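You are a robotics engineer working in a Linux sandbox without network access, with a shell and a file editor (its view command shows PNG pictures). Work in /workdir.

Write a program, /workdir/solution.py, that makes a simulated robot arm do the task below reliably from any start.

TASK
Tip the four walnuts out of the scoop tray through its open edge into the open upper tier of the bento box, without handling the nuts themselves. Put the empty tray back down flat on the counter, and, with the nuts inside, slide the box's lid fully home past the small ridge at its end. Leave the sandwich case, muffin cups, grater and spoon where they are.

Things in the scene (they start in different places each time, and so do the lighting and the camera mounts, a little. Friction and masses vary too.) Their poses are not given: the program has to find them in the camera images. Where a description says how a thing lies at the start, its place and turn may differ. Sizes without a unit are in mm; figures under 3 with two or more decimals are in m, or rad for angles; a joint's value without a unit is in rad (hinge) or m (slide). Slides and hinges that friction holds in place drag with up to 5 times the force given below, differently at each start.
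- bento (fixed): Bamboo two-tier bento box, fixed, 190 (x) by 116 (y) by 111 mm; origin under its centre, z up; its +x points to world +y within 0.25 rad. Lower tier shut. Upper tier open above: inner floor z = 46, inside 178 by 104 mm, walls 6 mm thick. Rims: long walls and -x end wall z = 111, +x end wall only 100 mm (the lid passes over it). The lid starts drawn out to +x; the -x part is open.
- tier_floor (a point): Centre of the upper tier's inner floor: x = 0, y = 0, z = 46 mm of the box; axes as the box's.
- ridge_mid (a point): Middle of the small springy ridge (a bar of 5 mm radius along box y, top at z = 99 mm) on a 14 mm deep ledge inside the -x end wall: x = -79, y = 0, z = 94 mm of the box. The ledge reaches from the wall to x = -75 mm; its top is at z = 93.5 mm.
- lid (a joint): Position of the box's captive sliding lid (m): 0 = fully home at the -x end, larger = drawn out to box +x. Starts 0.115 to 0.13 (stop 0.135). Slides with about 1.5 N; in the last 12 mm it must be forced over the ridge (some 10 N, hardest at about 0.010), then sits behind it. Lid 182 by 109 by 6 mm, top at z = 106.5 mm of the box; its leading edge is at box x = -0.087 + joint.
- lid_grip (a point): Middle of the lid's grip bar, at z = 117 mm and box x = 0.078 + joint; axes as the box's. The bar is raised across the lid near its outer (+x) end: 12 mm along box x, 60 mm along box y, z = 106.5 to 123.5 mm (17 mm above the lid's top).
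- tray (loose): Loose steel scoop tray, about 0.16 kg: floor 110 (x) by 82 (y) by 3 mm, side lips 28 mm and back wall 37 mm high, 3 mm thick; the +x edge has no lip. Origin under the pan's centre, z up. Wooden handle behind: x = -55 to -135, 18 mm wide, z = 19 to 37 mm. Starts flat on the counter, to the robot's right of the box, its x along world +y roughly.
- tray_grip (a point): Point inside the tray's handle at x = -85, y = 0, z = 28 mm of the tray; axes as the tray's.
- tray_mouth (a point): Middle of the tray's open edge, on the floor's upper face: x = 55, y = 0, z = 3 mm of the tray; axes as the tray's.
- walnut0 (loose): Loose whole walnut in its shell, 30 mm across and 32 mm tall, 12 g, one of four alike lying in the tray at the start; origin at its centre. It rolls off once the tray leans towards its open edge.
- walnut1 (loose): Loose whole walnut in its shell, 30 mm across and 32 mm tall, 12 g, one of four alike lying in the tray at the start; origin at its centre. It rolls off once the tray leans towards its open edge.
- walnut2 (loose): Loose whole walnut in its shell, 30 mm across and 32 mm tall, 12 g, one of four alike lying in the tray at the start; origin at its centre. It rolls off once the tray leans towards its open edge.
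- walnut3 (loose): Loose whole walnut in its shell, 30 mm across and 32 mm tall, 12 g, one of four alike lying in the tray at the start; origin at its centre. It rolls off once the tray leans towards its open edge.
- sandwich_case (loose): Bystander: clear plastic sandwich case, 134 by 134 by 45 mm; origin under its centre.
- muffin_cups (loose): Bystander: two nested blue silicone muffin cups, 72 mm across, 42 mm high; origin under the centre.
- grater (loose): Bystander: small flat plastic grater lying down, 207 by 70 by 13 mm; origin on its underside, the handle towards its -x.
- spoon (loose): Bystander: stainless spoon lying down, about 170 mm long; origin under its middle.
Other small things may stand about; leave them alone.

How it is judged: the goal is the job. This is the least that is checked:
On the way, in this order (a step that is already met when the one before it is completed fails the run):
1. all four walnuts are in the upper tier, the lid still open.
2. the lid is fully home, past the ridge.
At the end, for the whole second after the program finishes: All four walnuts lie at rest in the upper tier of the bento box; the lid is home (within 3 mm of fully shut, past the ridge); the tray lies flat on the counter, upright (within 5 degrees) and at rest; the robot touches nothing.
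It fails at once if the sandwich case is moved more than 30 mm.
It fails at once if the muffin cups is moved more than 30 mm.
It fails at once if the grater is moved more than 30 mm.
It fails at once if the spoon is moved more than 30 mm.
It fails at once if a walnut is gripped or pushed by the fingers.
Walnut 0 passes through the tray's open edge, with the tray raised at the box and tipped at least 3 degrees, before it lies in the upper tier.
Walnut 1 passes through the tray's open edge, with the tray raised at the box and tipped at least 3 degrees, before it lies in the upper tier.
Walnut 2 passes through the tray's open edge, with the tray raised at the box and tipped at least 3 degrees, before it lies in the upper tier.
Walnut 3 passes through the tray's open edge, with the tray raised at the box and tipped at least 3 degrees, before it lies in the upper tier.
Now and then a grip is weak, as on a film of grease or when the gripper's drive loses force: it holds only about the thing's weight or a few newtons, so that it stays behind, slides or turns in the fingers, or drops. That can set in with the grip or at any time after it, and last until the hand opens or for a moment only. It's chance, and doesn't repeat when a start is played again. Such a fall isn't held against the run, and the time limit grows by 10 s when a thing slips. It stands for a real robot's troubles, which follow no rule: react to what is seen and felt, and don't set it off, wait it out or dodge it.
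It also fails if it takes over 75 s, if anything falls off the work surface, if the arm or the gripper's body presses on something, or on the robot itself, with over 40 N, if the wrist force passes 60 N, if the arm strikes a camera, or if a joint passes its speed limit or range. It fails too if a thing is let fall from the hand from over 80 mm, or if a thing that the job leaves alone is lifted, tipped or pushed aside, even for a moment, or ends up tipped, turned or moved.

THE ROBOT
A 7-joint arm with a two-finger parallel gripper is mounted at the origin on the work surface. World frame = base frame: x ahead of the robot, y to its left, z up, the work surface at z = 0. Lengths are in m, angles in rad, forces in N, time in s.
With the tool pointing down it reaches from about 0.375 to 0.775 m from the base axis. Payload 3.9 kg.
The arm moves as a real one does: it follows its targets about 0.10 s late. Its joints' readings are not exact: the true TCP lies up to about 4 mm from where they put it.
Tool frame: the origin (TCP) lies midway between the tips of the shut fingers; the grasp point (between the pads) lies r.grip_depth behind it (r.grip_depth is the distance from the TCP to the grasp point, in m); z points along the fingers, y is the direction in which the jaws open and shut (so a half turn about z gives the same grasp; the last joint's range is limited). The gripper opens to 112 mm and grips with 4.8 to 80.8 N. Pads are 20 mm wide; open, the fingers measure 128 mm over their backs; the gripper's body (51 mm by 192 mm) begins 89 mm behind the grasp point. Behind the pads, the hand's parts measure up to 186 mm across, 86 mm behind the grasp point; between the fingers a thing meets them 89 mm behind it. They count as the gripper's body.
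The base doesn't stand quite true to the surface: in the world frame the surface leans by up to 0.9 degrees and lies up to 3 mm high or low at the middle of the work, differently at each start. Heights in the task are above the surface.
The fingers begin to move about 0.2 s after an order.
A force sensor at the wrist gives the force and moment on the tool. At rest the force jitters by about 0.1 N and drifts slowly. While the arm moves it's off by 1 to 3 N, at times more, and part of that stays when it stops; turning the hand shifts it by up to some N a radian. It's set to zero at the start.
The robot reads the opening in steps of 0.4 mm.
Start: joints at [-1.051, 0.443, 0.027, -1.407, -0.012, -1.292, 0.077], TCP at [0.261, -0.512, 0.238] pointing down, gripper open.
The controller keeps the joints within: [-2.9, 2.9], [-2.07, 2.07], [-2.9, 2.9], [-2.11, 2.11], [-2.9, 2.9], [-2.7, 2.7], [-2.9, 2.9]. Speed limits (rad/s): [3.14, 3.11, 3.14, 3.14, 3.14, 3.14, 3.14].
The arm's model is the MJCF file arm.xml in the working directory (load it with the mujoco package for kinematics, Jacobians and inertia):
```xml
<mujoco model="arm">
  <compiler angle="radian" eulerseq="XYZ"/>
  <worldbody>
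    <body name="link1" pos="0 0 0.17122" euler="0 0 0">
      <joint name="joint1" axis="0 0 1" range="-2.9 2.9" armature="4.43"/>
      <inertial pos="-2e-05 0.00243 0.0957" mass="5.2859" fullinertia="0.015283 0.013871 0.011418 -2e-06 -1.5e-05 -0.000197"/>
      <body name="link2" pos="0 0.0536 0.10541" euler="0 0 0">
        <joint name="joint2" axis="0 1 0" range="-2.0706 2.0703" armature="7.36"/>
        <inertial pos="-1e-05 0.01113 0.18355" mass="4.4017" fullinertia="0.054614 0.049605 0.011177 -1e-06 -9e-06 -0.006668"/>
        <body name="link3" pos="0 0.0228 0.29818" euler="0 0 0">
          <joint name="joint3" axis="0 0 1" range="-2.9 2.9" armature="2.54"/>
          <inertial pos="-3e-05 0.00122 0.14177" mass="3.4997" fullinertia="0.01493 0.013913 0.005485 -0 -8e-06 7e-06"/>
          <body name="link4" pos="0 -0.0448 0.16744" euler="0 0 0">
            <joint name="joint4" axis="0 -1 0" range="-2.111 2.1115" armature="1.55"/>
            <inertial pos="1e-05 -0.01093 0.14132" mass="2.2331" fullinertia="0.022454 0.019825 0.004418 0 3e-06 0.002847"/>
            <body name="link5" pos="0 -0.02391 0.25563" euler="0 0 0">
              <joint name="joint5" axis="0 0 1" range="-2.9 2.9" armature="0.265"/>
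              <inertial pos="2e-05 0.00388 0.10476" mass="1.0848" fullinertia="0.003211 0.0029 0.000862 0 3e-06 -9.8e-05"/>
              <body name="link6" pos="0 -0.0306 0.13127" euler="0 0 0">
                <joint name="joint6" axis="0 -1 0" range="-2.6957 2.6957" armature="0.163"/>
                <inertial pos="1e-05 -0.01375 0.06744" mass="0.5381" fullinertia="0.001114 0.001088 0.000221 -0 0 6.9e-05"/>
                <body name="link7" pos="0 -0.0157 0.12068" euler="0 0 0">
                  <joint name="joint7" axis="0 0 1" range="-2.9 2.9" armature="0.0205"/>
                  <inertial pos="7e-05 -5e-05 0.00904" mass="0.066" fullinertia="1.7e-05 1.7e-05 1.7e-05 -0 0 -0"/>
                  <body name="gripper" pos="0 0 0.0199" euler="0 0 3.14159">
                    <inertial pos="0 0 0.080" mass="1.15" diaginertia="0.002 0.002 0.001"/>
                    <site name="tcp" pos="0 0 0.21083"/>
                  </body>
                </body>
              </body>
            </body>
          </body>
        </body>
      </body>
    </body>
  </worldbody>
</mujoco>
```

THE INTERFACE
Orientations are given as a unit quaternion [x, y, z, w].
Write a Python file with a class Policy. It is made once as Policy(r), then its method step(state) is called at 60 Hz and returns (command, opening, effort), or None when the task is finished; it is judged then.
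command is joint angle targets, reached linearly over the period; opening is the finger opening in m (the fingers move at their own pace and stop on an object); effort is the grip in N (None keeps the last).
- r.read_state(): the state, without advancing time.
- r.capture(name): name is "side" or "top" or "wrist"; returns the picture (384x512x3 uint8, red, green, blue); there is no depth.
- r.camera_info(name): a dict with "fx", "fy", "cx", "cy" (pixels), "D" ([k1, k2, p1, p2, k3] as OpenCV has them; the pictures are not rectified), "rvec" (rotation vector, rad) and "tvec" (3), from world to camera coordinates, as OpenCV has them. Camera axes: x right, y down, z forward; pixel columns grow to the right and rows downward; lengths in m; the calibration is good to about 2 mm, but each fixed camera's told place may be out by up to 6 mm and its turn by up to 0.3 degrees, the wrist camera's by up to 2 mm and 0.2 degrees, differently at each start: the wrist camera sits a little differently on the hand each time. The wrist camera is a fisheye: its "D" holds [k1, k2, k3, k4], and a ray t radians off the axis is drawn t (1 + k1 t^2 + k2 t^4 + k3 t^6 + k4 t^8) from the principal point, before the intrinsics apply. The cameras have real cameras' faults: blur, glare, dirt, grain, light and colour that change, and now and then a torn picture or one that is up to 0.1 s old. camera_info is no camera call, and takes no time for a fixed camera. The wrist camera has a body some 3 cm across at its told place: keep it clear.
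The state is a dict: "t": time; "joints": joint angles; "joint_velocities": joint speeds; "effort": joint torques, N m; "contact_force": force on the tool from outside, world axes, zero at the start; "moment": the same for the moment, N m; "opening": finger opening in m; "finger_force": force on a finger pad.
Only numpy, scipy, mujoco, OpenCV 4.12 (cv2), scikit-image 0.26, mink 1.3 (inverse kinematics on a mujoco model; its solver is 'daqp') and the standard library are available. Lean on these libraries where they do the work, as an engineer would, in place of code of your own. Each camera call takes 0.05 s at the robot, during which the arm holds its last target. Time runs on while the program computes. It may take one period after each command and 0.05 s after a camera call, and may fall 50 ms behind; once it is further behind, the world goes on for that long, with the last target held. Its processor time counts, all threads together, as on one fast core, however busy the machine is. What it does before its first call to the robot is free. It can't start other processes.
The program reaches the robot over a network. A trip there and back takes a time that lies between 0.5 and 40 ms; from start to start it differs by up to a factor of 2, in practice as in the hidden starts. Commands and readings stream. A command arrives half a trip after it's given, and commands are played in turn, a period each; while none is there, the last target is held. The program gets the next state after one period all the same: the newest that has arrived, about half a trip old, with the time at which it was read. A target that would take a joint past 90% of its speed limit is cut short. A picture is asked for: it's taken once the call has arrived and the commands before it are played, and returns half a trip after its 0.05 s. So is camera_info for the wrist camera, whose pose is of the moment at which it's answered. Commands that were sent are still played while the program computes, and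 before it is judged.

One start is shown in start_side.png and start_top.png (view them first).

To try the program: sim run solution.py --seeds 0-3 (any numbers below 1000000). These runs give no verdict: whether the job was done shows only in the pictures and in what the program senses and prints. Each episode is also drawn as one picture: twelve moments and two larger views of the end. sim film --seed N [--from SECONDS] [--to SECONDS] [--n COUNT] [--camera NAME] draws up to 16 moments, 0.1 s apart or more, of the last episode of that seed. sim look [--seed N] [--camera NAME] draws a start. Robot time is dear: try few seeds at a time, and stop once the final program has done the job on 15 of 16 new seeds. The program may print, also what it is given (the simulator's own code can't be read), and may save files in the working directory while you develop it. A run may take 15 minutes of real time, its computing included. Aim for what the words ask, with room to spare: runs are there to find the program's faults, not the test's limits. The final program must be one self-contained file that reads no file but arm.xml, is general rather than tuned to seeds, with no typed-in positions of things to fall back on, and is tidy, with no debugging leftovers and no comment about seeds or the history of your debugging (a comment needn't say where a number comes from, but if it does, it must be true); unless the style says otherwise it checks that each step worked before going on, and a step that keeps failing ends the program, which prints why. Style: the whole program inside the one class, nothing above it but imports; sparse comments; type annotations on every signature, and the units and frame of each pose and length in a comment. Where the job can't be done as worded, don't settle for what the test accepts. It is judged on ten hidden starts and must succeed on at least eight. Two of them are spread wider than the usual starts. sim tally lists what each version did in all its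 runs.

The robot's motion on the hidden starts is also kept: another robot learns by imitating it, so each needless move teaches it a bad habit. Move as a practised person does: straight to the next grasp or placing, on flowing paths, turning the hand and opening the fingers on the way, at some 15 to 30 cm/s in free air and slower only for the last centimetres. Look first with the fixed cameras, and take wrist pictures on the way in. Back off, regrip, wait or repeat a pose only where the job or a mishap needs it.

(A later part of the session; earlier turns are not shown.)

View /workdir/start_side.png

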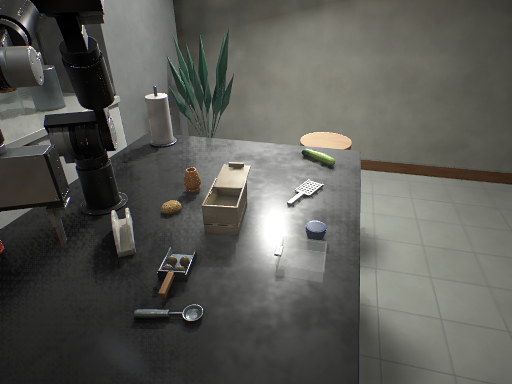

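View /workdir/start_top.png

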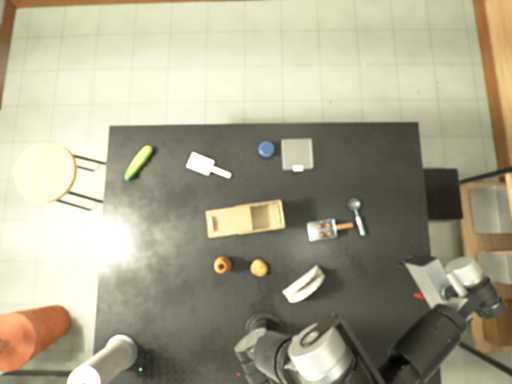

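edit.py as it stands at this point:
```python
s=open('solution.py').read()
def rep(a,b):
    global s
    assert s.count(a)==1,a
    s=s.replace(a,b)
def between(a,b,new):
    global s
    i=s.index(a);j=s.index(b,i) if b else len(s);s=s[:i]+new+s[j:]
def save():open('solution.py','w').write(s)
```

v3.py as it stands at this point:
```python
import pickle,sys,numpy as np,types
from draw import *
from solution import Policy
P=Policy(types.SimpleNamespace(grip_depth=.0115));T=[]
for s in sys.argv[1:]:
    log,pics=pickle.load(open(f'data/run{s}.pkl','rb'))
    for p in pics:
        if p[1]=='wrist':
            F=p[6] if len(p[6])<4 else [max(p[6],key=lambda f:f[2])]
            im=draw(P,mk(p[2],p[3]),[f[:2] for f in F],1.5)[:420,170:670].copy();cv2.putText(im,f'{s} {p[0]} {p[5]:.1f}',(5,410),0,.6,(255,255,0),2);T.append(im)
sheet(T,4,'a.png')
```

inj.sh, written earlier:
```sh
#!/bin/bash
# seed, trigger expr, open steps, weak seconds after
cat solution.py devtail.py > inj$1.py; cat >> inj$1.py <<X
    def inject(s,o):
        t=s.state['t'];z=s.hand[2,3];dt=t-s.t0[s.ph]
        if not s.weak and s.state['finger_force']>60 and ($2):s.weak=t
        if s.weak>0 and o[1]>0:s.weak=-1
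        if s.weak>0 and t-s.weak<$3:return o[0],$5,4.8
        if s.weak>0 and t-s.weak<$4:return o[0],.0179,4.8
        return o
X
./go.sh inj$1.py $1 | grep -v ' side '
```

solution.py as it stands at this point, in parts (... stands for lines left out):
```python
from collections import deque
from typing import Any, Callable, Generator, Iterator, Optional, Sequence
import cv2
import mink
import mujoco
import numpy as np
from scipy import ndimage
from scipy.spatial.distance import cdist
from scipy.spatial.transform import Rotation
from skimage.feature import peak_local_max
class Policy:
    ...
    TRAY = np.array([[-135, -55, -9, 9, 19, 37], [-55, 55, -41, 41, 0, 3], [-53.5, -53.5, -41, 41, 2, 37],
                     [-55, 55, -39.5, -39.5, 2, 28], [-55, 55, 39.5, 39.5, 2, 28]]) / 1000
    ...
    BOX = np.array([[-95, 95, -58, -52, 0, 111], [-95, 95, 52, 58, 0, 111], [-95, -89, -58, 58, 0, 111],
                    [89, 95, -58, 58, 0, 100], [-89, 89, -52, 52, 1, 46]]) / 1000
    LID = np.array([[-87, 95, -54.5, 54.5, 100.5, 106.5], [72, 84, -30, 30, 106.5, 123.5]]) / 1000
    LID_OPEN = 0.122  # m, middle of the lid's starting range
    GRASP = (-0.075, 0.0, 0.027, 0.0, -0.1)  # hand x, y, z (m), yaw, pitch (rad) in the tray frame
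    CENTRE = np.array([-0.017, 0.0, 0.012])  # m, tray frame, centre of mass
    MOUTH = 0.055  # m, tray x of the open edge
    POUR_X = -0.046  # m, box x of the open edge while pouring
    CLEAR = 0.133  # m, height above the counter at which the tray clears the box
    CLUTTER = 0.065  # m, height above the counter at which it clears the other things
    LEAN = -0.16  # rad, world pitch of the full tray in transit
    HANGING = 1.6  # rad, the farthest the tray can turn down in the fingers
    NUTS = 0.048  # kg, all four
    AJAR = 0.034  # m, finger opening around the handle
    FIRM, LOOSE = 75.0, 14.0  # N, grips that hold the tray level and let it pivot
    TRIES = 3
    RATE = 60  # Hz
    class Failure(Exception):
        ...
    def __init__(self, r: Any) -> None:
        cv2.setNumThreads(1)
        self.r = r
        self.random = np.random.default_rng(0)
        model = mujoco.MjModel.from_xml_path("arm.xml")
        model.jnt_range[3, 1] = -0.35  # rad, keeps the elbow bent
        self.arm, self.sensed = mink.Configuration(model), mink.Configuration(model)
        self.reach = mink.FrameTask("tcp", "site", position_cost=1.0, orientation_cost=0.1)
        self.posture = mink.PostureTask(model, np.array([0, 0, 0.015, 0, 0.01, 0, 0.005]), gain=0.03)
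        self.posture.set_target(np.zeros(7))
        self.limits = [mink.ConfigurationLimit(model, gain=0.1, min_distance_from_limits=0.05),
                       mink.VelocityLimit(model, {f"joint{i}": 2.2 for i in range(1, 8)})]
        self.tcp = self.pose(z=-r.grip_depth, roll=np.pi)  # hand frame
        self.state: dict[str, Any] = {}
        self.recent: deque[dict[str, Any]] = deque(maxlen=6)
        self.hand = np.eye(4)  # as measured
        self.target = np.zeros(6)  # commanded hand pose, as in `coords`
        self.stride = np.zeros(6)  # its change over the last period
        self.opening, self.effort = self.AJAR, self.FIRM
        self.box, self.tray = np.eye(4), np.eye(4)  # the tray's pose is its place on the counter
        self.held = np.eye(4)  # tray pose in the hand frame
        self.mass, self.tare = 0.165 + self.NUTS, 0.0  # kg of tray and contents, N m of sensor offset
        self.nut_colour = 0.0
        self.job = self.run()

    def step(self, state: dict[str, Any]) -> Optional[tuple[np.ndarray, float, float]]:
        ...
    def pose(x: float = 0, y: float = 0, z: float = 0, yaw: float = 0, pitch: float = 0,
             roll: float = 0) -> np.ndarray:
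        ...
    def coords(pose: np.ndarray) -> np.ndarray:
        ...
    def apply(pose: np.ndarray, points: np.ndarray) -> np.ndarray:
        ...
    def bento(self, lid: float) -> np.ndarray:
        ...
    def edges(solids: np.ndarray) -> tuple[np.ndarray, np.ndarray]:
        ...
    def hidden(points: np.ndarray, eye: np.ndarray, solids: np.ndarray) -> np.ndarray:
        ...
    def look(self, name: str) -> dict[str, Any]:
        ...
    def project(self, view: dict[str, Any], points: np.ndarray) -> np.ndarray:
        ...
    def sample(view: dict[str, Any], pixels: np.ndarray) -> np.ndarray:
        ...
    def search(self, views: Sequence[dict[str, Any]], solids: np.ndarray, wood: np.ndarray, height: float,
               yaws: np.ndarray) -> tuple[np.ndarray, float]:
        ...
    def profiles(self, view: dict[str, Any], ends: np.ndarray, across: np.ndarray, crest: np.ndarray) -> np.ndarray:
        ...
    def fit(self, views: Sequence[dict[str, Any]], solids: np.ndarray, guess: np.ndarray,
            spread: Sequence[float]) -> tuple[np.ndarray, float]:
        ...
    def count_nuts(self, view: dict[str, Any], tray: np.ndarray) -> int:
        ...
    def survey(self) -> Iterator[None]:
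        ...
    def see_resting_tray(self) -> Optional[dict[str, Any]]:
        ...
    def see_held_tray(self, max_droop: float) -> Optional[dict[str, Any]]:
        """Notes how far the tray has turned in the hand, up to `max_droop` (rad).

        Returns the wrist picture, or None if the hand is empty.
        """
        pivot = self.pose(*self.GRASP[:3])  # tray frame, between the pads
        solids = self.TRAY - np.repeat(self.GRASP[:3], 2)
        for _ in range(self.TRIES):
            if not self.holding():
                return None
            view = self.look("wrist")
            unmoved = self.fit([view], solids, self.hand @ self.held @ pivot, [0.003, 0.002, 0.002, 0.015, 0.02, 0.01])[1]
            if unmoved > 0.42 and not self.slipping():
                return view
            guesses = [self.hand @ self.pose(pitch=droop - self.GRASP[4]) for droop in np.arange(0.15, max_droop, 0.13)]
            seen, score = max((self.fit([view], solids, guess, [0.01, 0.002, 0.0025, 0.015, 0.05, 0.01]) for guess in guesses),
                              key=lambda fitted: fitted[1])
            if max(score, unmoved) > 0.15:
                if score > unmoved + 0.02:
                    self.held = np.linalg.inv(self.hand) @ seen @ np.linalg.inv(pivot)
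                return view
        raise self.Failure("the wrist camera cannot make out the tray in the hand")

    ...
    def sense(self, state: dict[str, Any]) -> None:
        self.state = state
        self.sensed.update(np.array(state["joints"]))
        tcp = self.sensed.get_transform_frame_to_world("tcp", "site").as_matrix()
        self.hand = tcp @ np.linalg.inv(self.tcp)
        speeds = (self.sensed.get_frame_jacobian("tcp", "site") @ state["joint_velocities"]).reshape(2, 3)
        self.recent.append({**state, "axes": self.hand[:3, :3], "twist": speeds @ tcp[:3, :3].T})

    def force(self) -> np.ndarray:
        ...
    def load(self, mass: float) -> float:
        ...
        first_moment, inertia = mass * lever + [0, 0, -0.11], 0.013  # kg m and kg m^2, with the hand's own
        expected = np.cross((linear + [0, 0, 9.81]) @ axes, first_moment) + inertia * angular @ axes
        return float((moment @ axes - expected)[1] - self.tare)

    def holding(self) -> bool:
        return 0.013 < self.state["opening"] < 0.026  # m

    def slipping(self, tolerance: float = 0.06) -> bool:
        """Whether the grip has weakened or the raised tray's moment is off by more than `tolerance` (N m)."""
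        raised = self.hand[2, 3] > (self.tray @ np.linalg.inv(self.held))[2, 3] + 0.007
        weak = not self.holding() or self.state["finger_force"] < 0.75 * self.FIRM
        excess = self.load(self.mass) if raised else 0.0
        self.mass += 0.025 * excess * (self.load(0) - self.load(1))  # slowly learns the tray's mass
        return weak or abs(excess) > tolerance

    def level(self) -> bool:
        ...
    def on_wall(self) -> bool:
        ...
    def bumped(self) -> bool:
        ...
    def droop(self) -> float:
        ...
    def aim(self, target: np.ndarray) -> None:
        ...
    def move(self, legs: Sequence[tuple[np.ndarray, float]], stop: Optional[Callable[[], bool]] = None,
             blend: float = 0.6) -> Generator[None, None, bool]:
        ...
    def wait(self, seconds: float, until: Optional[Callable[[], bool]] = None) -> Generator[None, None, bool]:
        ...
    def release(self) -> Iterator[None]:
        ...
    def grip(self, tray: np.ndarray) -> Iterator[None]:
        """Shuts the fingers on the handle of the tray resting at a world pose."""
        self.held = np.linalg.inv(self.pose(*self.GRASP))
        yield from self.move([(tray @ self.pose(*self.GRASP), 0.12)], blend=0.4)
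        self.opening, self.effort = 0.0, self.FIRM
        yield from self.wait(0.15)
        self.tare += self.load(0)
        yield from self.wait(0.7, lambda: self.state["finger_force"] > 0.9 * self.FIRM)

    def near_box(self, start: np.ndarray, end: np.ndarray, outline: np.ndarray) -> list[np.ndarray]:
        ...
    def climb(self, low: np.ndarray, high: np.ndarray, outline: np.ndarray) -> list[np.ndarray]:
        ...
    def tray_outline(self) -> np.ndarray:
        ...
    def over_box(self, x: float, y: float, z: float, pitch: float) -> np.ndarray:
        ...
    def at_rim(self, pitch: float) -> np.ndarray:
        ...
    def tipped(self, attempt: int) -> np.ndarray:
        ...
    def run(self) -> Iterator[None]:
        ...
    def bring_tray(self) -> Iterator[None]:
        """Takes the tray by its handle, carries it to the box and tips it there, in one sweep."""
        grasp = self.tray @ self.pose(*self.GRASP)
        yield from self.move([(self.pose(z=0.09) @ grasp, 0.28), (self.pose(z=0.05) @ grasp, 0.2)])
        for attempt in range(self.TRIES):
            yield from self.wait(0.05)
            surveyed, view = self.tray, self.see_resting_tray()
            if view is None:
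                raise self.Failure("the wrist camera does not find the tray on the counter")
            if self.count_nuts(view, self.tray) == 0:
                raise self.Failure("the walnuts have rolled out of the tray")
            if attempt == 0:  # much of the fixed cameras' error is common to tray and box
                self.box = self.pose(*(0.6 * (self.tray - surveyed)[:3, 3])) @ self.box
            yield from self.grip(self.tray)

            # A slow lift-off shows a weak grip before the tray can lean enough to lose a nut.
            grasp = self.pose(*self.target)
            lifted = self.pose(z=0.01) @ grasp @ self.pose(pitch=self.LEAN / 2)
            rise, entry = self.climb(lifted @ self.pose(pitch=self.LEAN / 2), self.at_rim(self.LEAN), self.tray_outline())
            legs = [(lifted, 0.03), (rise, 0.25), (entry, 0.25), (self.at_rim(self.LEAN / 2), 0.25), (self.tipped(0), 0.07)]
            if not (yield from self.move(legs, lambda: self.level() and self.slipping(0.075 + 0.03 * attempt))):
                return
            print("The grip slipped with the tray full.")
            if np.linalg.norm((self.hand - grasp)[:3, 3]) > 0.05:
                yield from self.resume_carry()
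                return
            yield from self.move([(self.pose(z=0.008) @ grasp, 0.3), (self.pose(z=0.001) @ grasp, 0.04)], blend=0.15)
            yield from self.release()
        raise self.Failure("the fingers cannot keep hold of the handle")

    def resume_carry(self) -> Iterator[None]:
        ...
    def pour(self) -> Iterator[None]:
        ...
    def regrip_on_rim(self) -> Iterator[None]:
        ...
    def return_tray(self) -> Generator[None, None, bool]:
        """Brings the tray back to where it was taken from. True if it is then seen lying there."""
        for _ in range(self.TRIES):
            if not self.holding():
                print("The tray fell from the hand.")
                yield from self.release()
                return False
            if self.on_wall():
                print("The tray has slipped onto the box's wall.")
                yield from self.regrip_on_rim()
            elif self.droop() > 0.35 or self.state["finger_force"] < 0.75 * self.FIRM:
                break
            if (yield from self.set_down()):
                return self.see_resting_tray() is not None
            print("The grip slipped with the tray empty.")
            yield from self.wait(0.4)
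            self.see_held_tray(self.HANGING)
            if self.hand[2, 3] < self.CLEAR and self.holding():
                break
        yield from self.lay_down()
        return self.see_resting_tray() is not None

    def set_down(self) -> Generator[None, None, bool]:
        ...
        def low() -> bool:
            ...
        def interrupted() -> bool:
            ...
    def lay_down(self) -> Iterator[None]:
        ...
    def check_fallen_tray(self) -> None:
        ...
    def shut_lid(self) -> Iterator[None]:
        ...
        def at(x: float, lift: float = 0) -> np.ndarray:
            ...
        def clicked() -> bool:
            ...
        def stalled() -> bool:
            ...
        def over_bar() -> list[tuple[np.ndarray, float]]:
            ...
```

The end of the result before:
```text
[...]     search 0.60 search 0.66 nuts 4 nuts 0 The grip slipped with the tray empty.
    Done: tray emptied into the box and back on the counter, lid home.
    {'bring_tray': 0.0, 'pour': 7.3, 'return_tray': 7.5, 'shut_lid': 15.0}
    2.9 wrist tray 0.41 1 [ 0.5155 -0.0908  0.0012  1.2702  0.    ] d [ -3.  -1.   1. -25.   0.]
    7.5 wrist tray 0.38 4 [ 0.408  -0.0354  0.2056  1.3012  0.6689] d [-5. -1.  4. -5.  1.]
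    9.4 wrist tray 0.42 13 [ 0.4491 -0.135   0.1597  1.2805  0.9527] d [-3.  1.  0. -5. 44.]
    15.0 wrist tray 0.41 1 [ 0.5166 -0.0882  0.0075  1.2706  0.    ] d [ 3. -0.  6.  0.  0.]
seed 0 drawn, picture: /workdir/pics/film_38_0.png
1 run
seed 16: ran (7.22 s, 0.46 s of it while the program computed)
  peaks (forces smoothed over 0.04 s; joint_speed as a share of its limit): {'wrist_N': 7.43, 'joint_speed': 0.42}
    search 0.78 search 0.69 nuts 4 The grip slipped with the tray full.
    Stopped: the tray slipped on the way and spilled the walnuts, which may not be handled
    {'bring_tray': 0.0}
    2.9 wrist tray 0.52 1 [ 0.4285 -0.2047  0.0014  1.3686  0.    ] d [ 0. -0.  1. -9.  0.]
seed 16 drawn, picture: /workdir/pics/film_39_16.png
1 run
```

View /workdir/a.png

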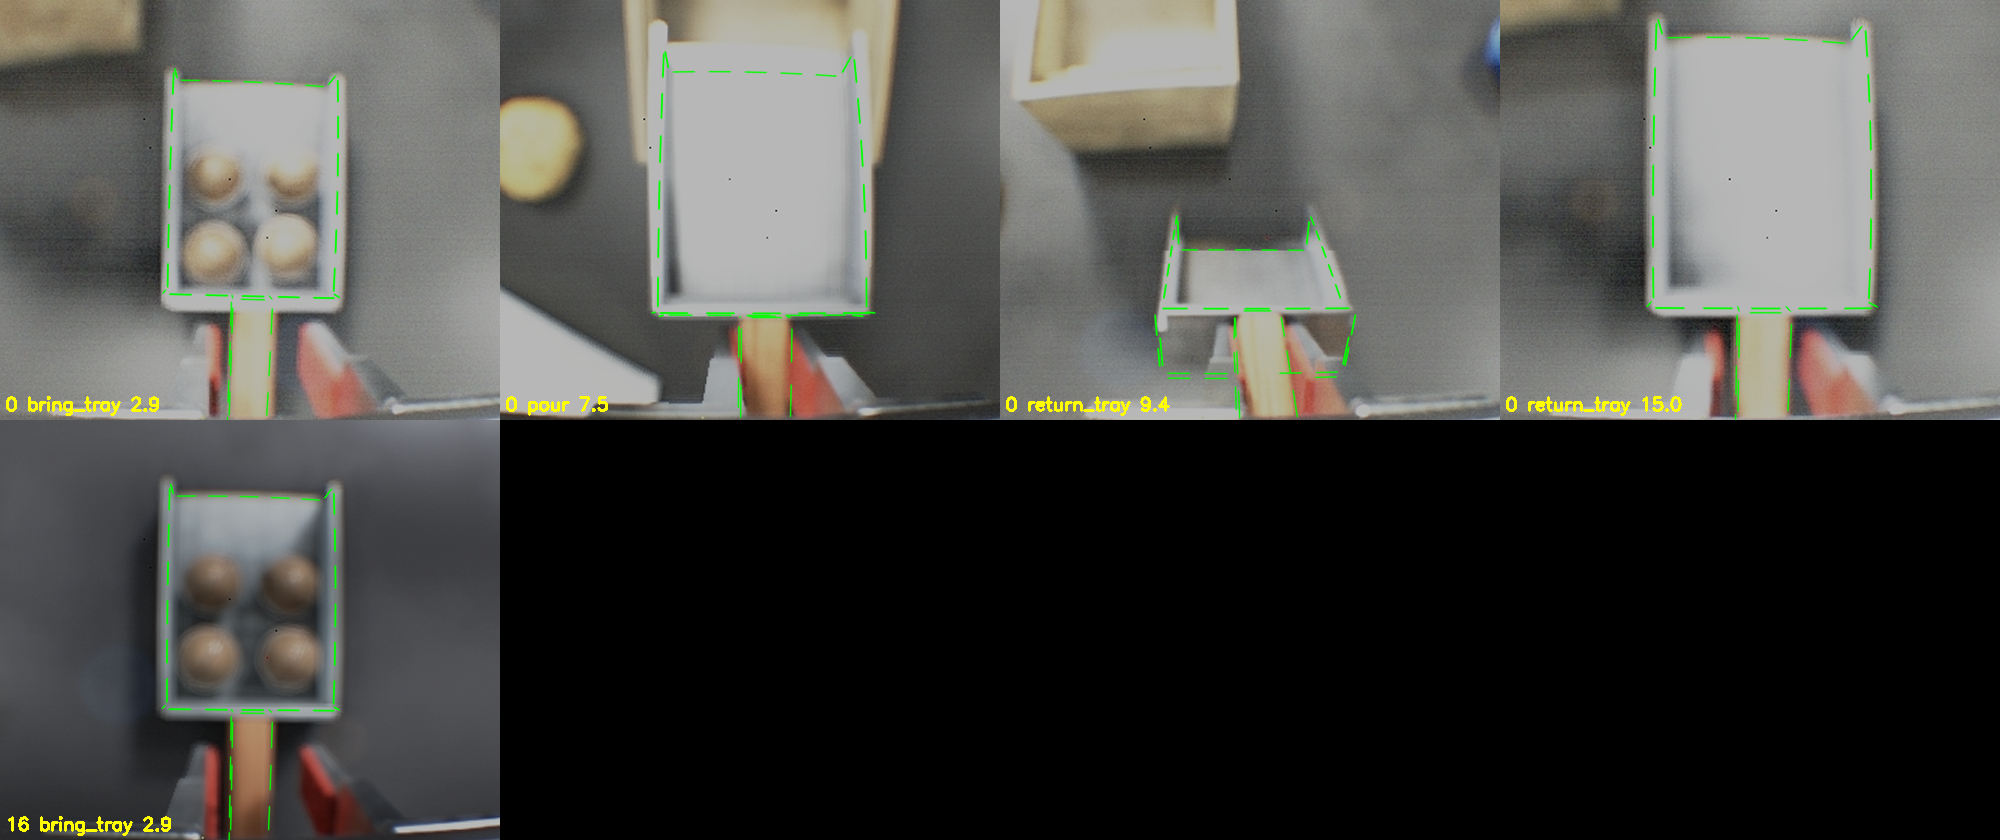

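```bash
cd /workdir; python - <<'E'
from edit import *
rep("            if unmoved > 0.42 and not self.slipping():\n","            felt = self.jolted or self.slipping()\n            if unmoved > 0.42 and not felt:\n")
rep("if score > unmoved + 0.02:","if score > unmoved + (0.0 if felt else 0.08):")
rep("        self.nut_colour = 0.0\n","        self.jolted = False  # whether the present grip has been felt to give\n        self.nut_colour = 0.0\n")
rep("""        self.recent.append(""","""        self.jolted |= self.weak()
        self.recent.append(""")
rep("""        weak = not self.holding() or self.state["finger_force"] < 0.75 * self.FIRM
""","")
rep("        return weak or abs(excess) > tolerance","        self.jolted |= abs(excess) > tolerance\n        return self.weak() or abs(excess) > tolerance")
rep("    def slipping(",'''    def weak(self) -> bool:
        return not self.holding() or self.state["finger_force"] < 0.85 * self.FIRM

    def slipping(''')
rep('self.droop() > 0.35 or self.state["finger_force"] < 0.75 * self.FIRM','self.droop() > 0.35 or self.weak()')
rep("""> 0.9 * self.FIRM)
""","""> 0.9 * self.FIRM)
        self.jolted = False
""")
rep("""            yield from self.move([(self.pose(z=0.008) @ grasp, 0.3), (self.pose(z=0.001) @ grasp, 0.04)], blend=0.15)
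""","""            gap = min(self.target[2] - grasp[2, 3], 0.008)  # m, lowered slowly
            yield from self.move([(self.pose(z=gap) @ grasp, 0.3), (self.pose(z=0.001) @ grasp, 0.04)], blend=0.15)
""")
save()
E
./inj.sh 16 "s.ph=='bring_tray' and z>.1" 0.08 0 0.01798; ./inj.sh 17 "s.ph=='return_tray' and dt>1.4" 0.5 0 0.0183; ./inj.sh 18 "s.ph=='bring_tray' and z>.036" 9 0 0.01797; python v3.py 16 18
```

View /workdir/a.png

```text
seed 16: stopped at 0.00 s: the program stopped with an error, or used up its computing time (0.0 s)
  peaks (forces smoothed over 0.04 s; joint_speed as a share of its limit): {'wrist_N': 0.0, 'joint_speed': 0.0}
    Traceback (most recent call last):
      File "/workdir/inj16.py", line 682, in step
        o=super().step(st);s.ph=s.phase();s.t0.setdefault(s.ph,st['t'])
      File "/workdir/inj16.py", line 75, in step
        self.sense(state)
        ~~~~~~~~~~^^^^^^^
      File "/workdir/inj16.py", line 334, in sense
        self.jolted |= self.weak()
                       ~~~~~~~~~^^
    TypeError: 'int' object is not callable
1 run
seed 17: stopped at 0.00 s: the program stopped with an error, or used up its computing time (0.0 s)
  peaks (forces smoothed over 0.04 s; joint_speed as a share of its limit): {'wrist_N': 0.0, 'joint_speed': 0.0}
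    Traceback (most recent call last):
      File "/workdir/inj17.py", line 682, in step
        o=super().step(st);s.ph=s.phase();s.t0.setdefault(s.ph,st['t'])
      File "/workdir/inj17.py", line 75, in step
        self.sense(state)
        ~~~~~~~~~~^^^^^^^
      File "/workdir/inj17.py", line 334, in sense
        self.jolted |= self.weak()
                       ~~~~~~~~~^^
    TypeError: 'int' object is not callable
1 run
seed 18: stopped at 0.00 s: the program stopped with an error, or used up its computing time (0.0 s)
  peaks (forces smoothed over 0.04 s; joint_speed as a share of its limit): {'wrist_N': 0.0, 'joint_speed': 0.0}
    Traceback (most recent call last):
      File "/workdir/inj18.py", line 682, in step
        o=super().step(st);s.ph=s.phase();s.t0.setdefault(s.ph,st['t'])
      File "/workdir/inj18.py", line 75, in step
        self.sense(state)
        ~~~~~~~~~~^^^^^^^
      File "/workdir/inj18.py", line 334, in sense
        self.jolted |= self.weak()
                       ~~~~~~~~~^^
    TypeError: 'int' object is not callable
1 run
Traceback (most recent call last):
  File "/workdir/v3.py", line 6, in <module>
    log,pics=pickle.load(open(f'data/run{s}.pkl','rb'))
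                         ~~~~^^^^^^^^^^^^^^^^^^^^^^^^^
FileNotFoundError: [Errno 2] No such file or directory: 'data/run18.pkl'
```

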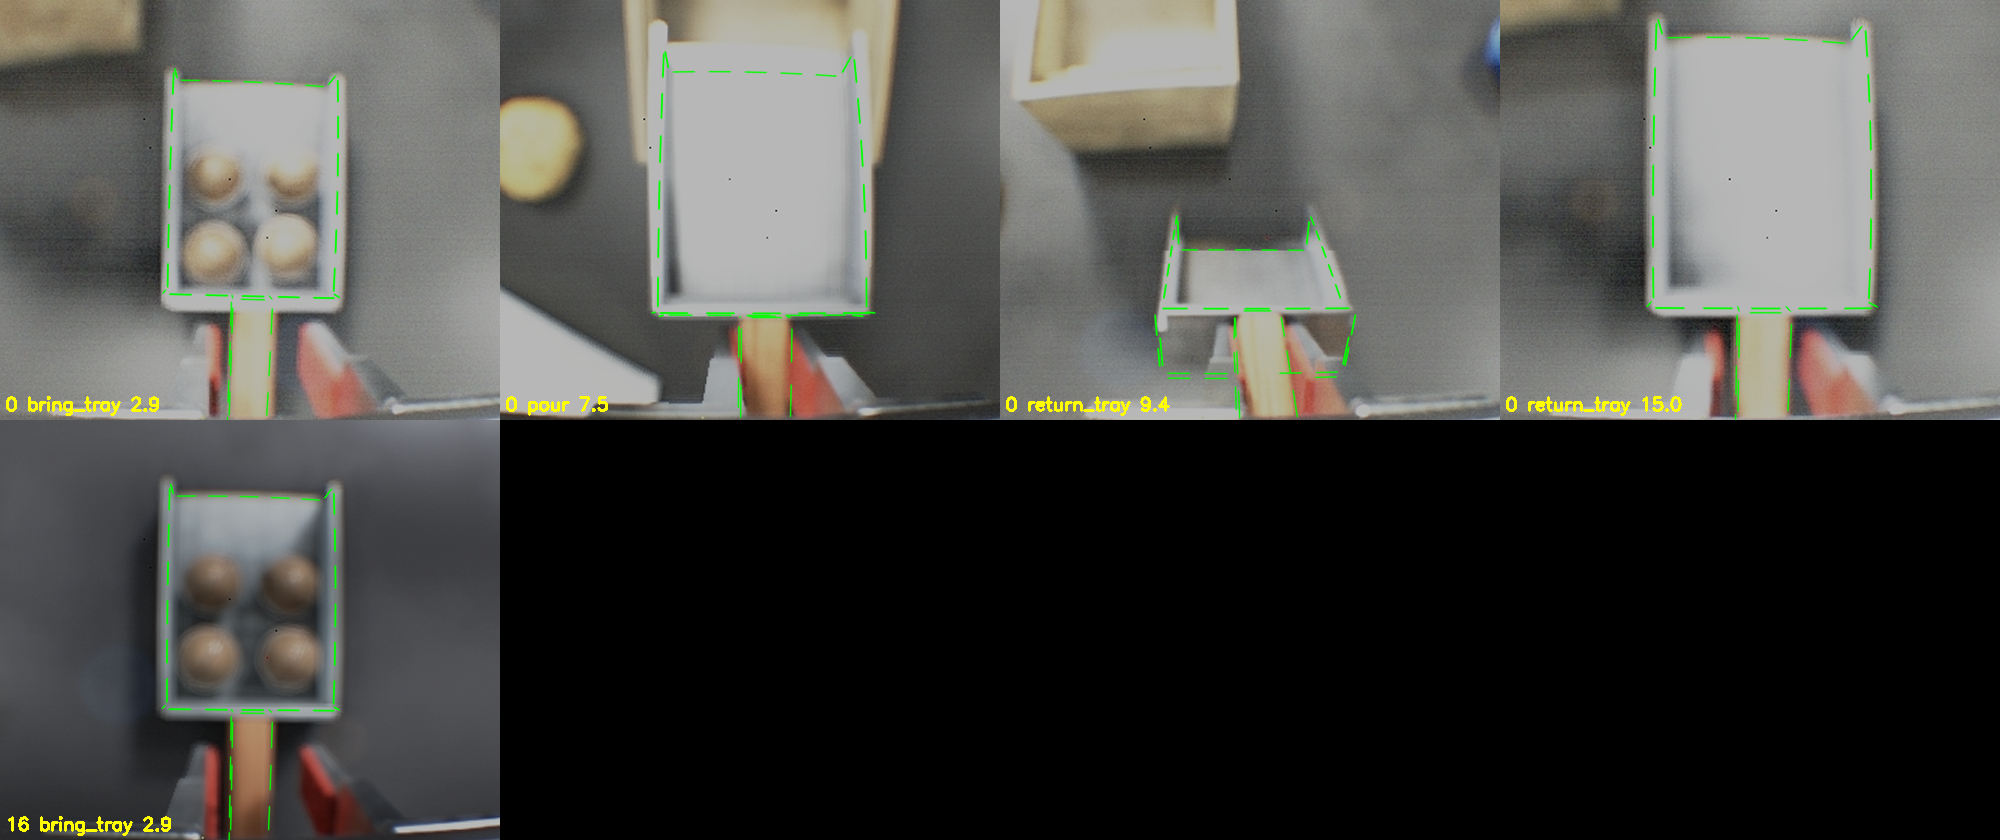

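```bash
cd /workdir; sed -i 's/s\.weak/s.wk/g' devtail.py inj.sh; ./inj.sh 16 "s.ph=='bring_tray' and z>.1" 0.08 0 0.01798; ./inj.sh 17 "s.ph=='return_tray' and dt>1.4" 0.5 0 0.0183; ./inj.sh 18 "s.ph=='bring_tray' and z>.036" 9 0 0.01797; python v3.py 16 18
```

View /workdir/a.png

```text
seed 16: ran (20.39 s, 0.61 s of it while the program computed)
  peaks (forces smoothed over 0.04 s; joint_speed as a share of its limit): {'wrist_N': 31.11, 'joint_speed': 0.42}
    search 0.78 search 0.69 nuts 4 The grip slipped with the tray full.
    nuts 4 nuts 0 Done: tray emptied into the box and back on the counter, lid home.
    {'bring_tray': 0.0, 'pour': 8.7, 'return_tray': 8.9, 'shut_lid': 12.4}
    2.9 wrist tray 0.53 1 [ 0.4285 -0.2044  0.0022  1.3682  0.    ] d [ 0. -0.  2. -9.  0.]
    5.8 wrist tray 0.66 13 [ 0.4576 -0.2069  0.1442  1.395  -0.1671] d [  -2.    1.    1.   -7. -217.]
    8.9 wrist tray 0.57 5 [ 0.5648 -0.0135  0.1977  1.4599  0.5178] d [-1. -0. -2. -5. 43.]
    12.4 wrist tray 0.58 1 [ 0.4278 -0.2043  0.0055  1.367   0.    ] d [-0.  1.  3. -1.  0.]
seed 16 drawn, picture: /workdir/pics/film_43_16.png
1 run
seed 17: ran (23.26 s, 0.99 s of it while the program computed)
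  peaks (forces smoothed over 0.04 s; joint_speed as a share of its limit): {'wrist_N': 32.02, 'joint_speed': 0.42}
    search 0.69 search 0.70 nuts 4 nuts 0 The grip slipped with the tray empty.
    search 0.67 Done: tray emptied into the box and back on the counter, lid home.
    {'bring_tray': 0.0, 'pour': 7.7, 'return_tray': 7.9, 'shut_lid': 14.6}
    3.0 wrist tray 0.45 1 [ 0.4268 -0.1666 -0.0025  1.7148  0.    ] d [-6. -1. -2.  1.  0.]
    7.9 wrist tray 0.45 1 [0.5425 0.0133 0.1988 1.4645 0.524 ] d [ -2.   2.   0. -20.   5.]
    9.7 wrist tray 0.37 13 [ 0.4956 -0.1334  0.1531  1.5822  1.3307] d [-10.  -1.  -2.  -3. 142.]
    14.6 wrist tray 0.06 1 [ 0.423  -0.1783 -0.0023  1.7118  0.    ] d [-11.   6.   0.  -3.  -0.]
    14.6 wrist tray 0.07 1 [ 0.4215 -0.1843 -0.0013  1.6806  0.    ] d [-17.   8.   1. -34.  -0.]
    14.6 wrist tray 0.11 1 [ 0.4189 -0.1697 -0.0039  1.6236  0.    ] d [ -2.   8.  -1. -91.   0.]
seed 17 drawn, picture: /workdir/pics/film_44_17.png
1 run
seed 18: ran (9.97 s, 0.4 s of it while the program computed)
  peaks (forces smoothed over 0.04 s; joint_speed as a share of its limit): {'wrist_N': 7.53, 'joint_speed': 0.38}
    search 0.52 search 0.69 nuts 4 The grip slipped with the tray full.
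    nuts 4 The grip slipped with the tray full.
    nuts 4 The grip slipped with the tray full.
    Stopped: the fingers cannot keep hold of the handle
    {'bring_tray': 0.0}
    2.6 wrist tray 0.46 1 [ 0.4777 -0.1889  0.0005  1.0082  0.    ] d [ -9.  -6.   0. -25.   0.]
    5.4 wrist tray 0.44 1 [ 0.4791 -0.1903  0.0013  0.9949  0.    ] d [ -0.  -2.   1. -13.   0.]
    7.0 wrist tray 0.44 1 [ 0.4798 -0.1902  0.0021  0.982   0.    ] d [  1.  -1.   1. -13.  -0.]
seed 18 drawn, picture: /workdir/pics/film_45_18.png
1 run
```

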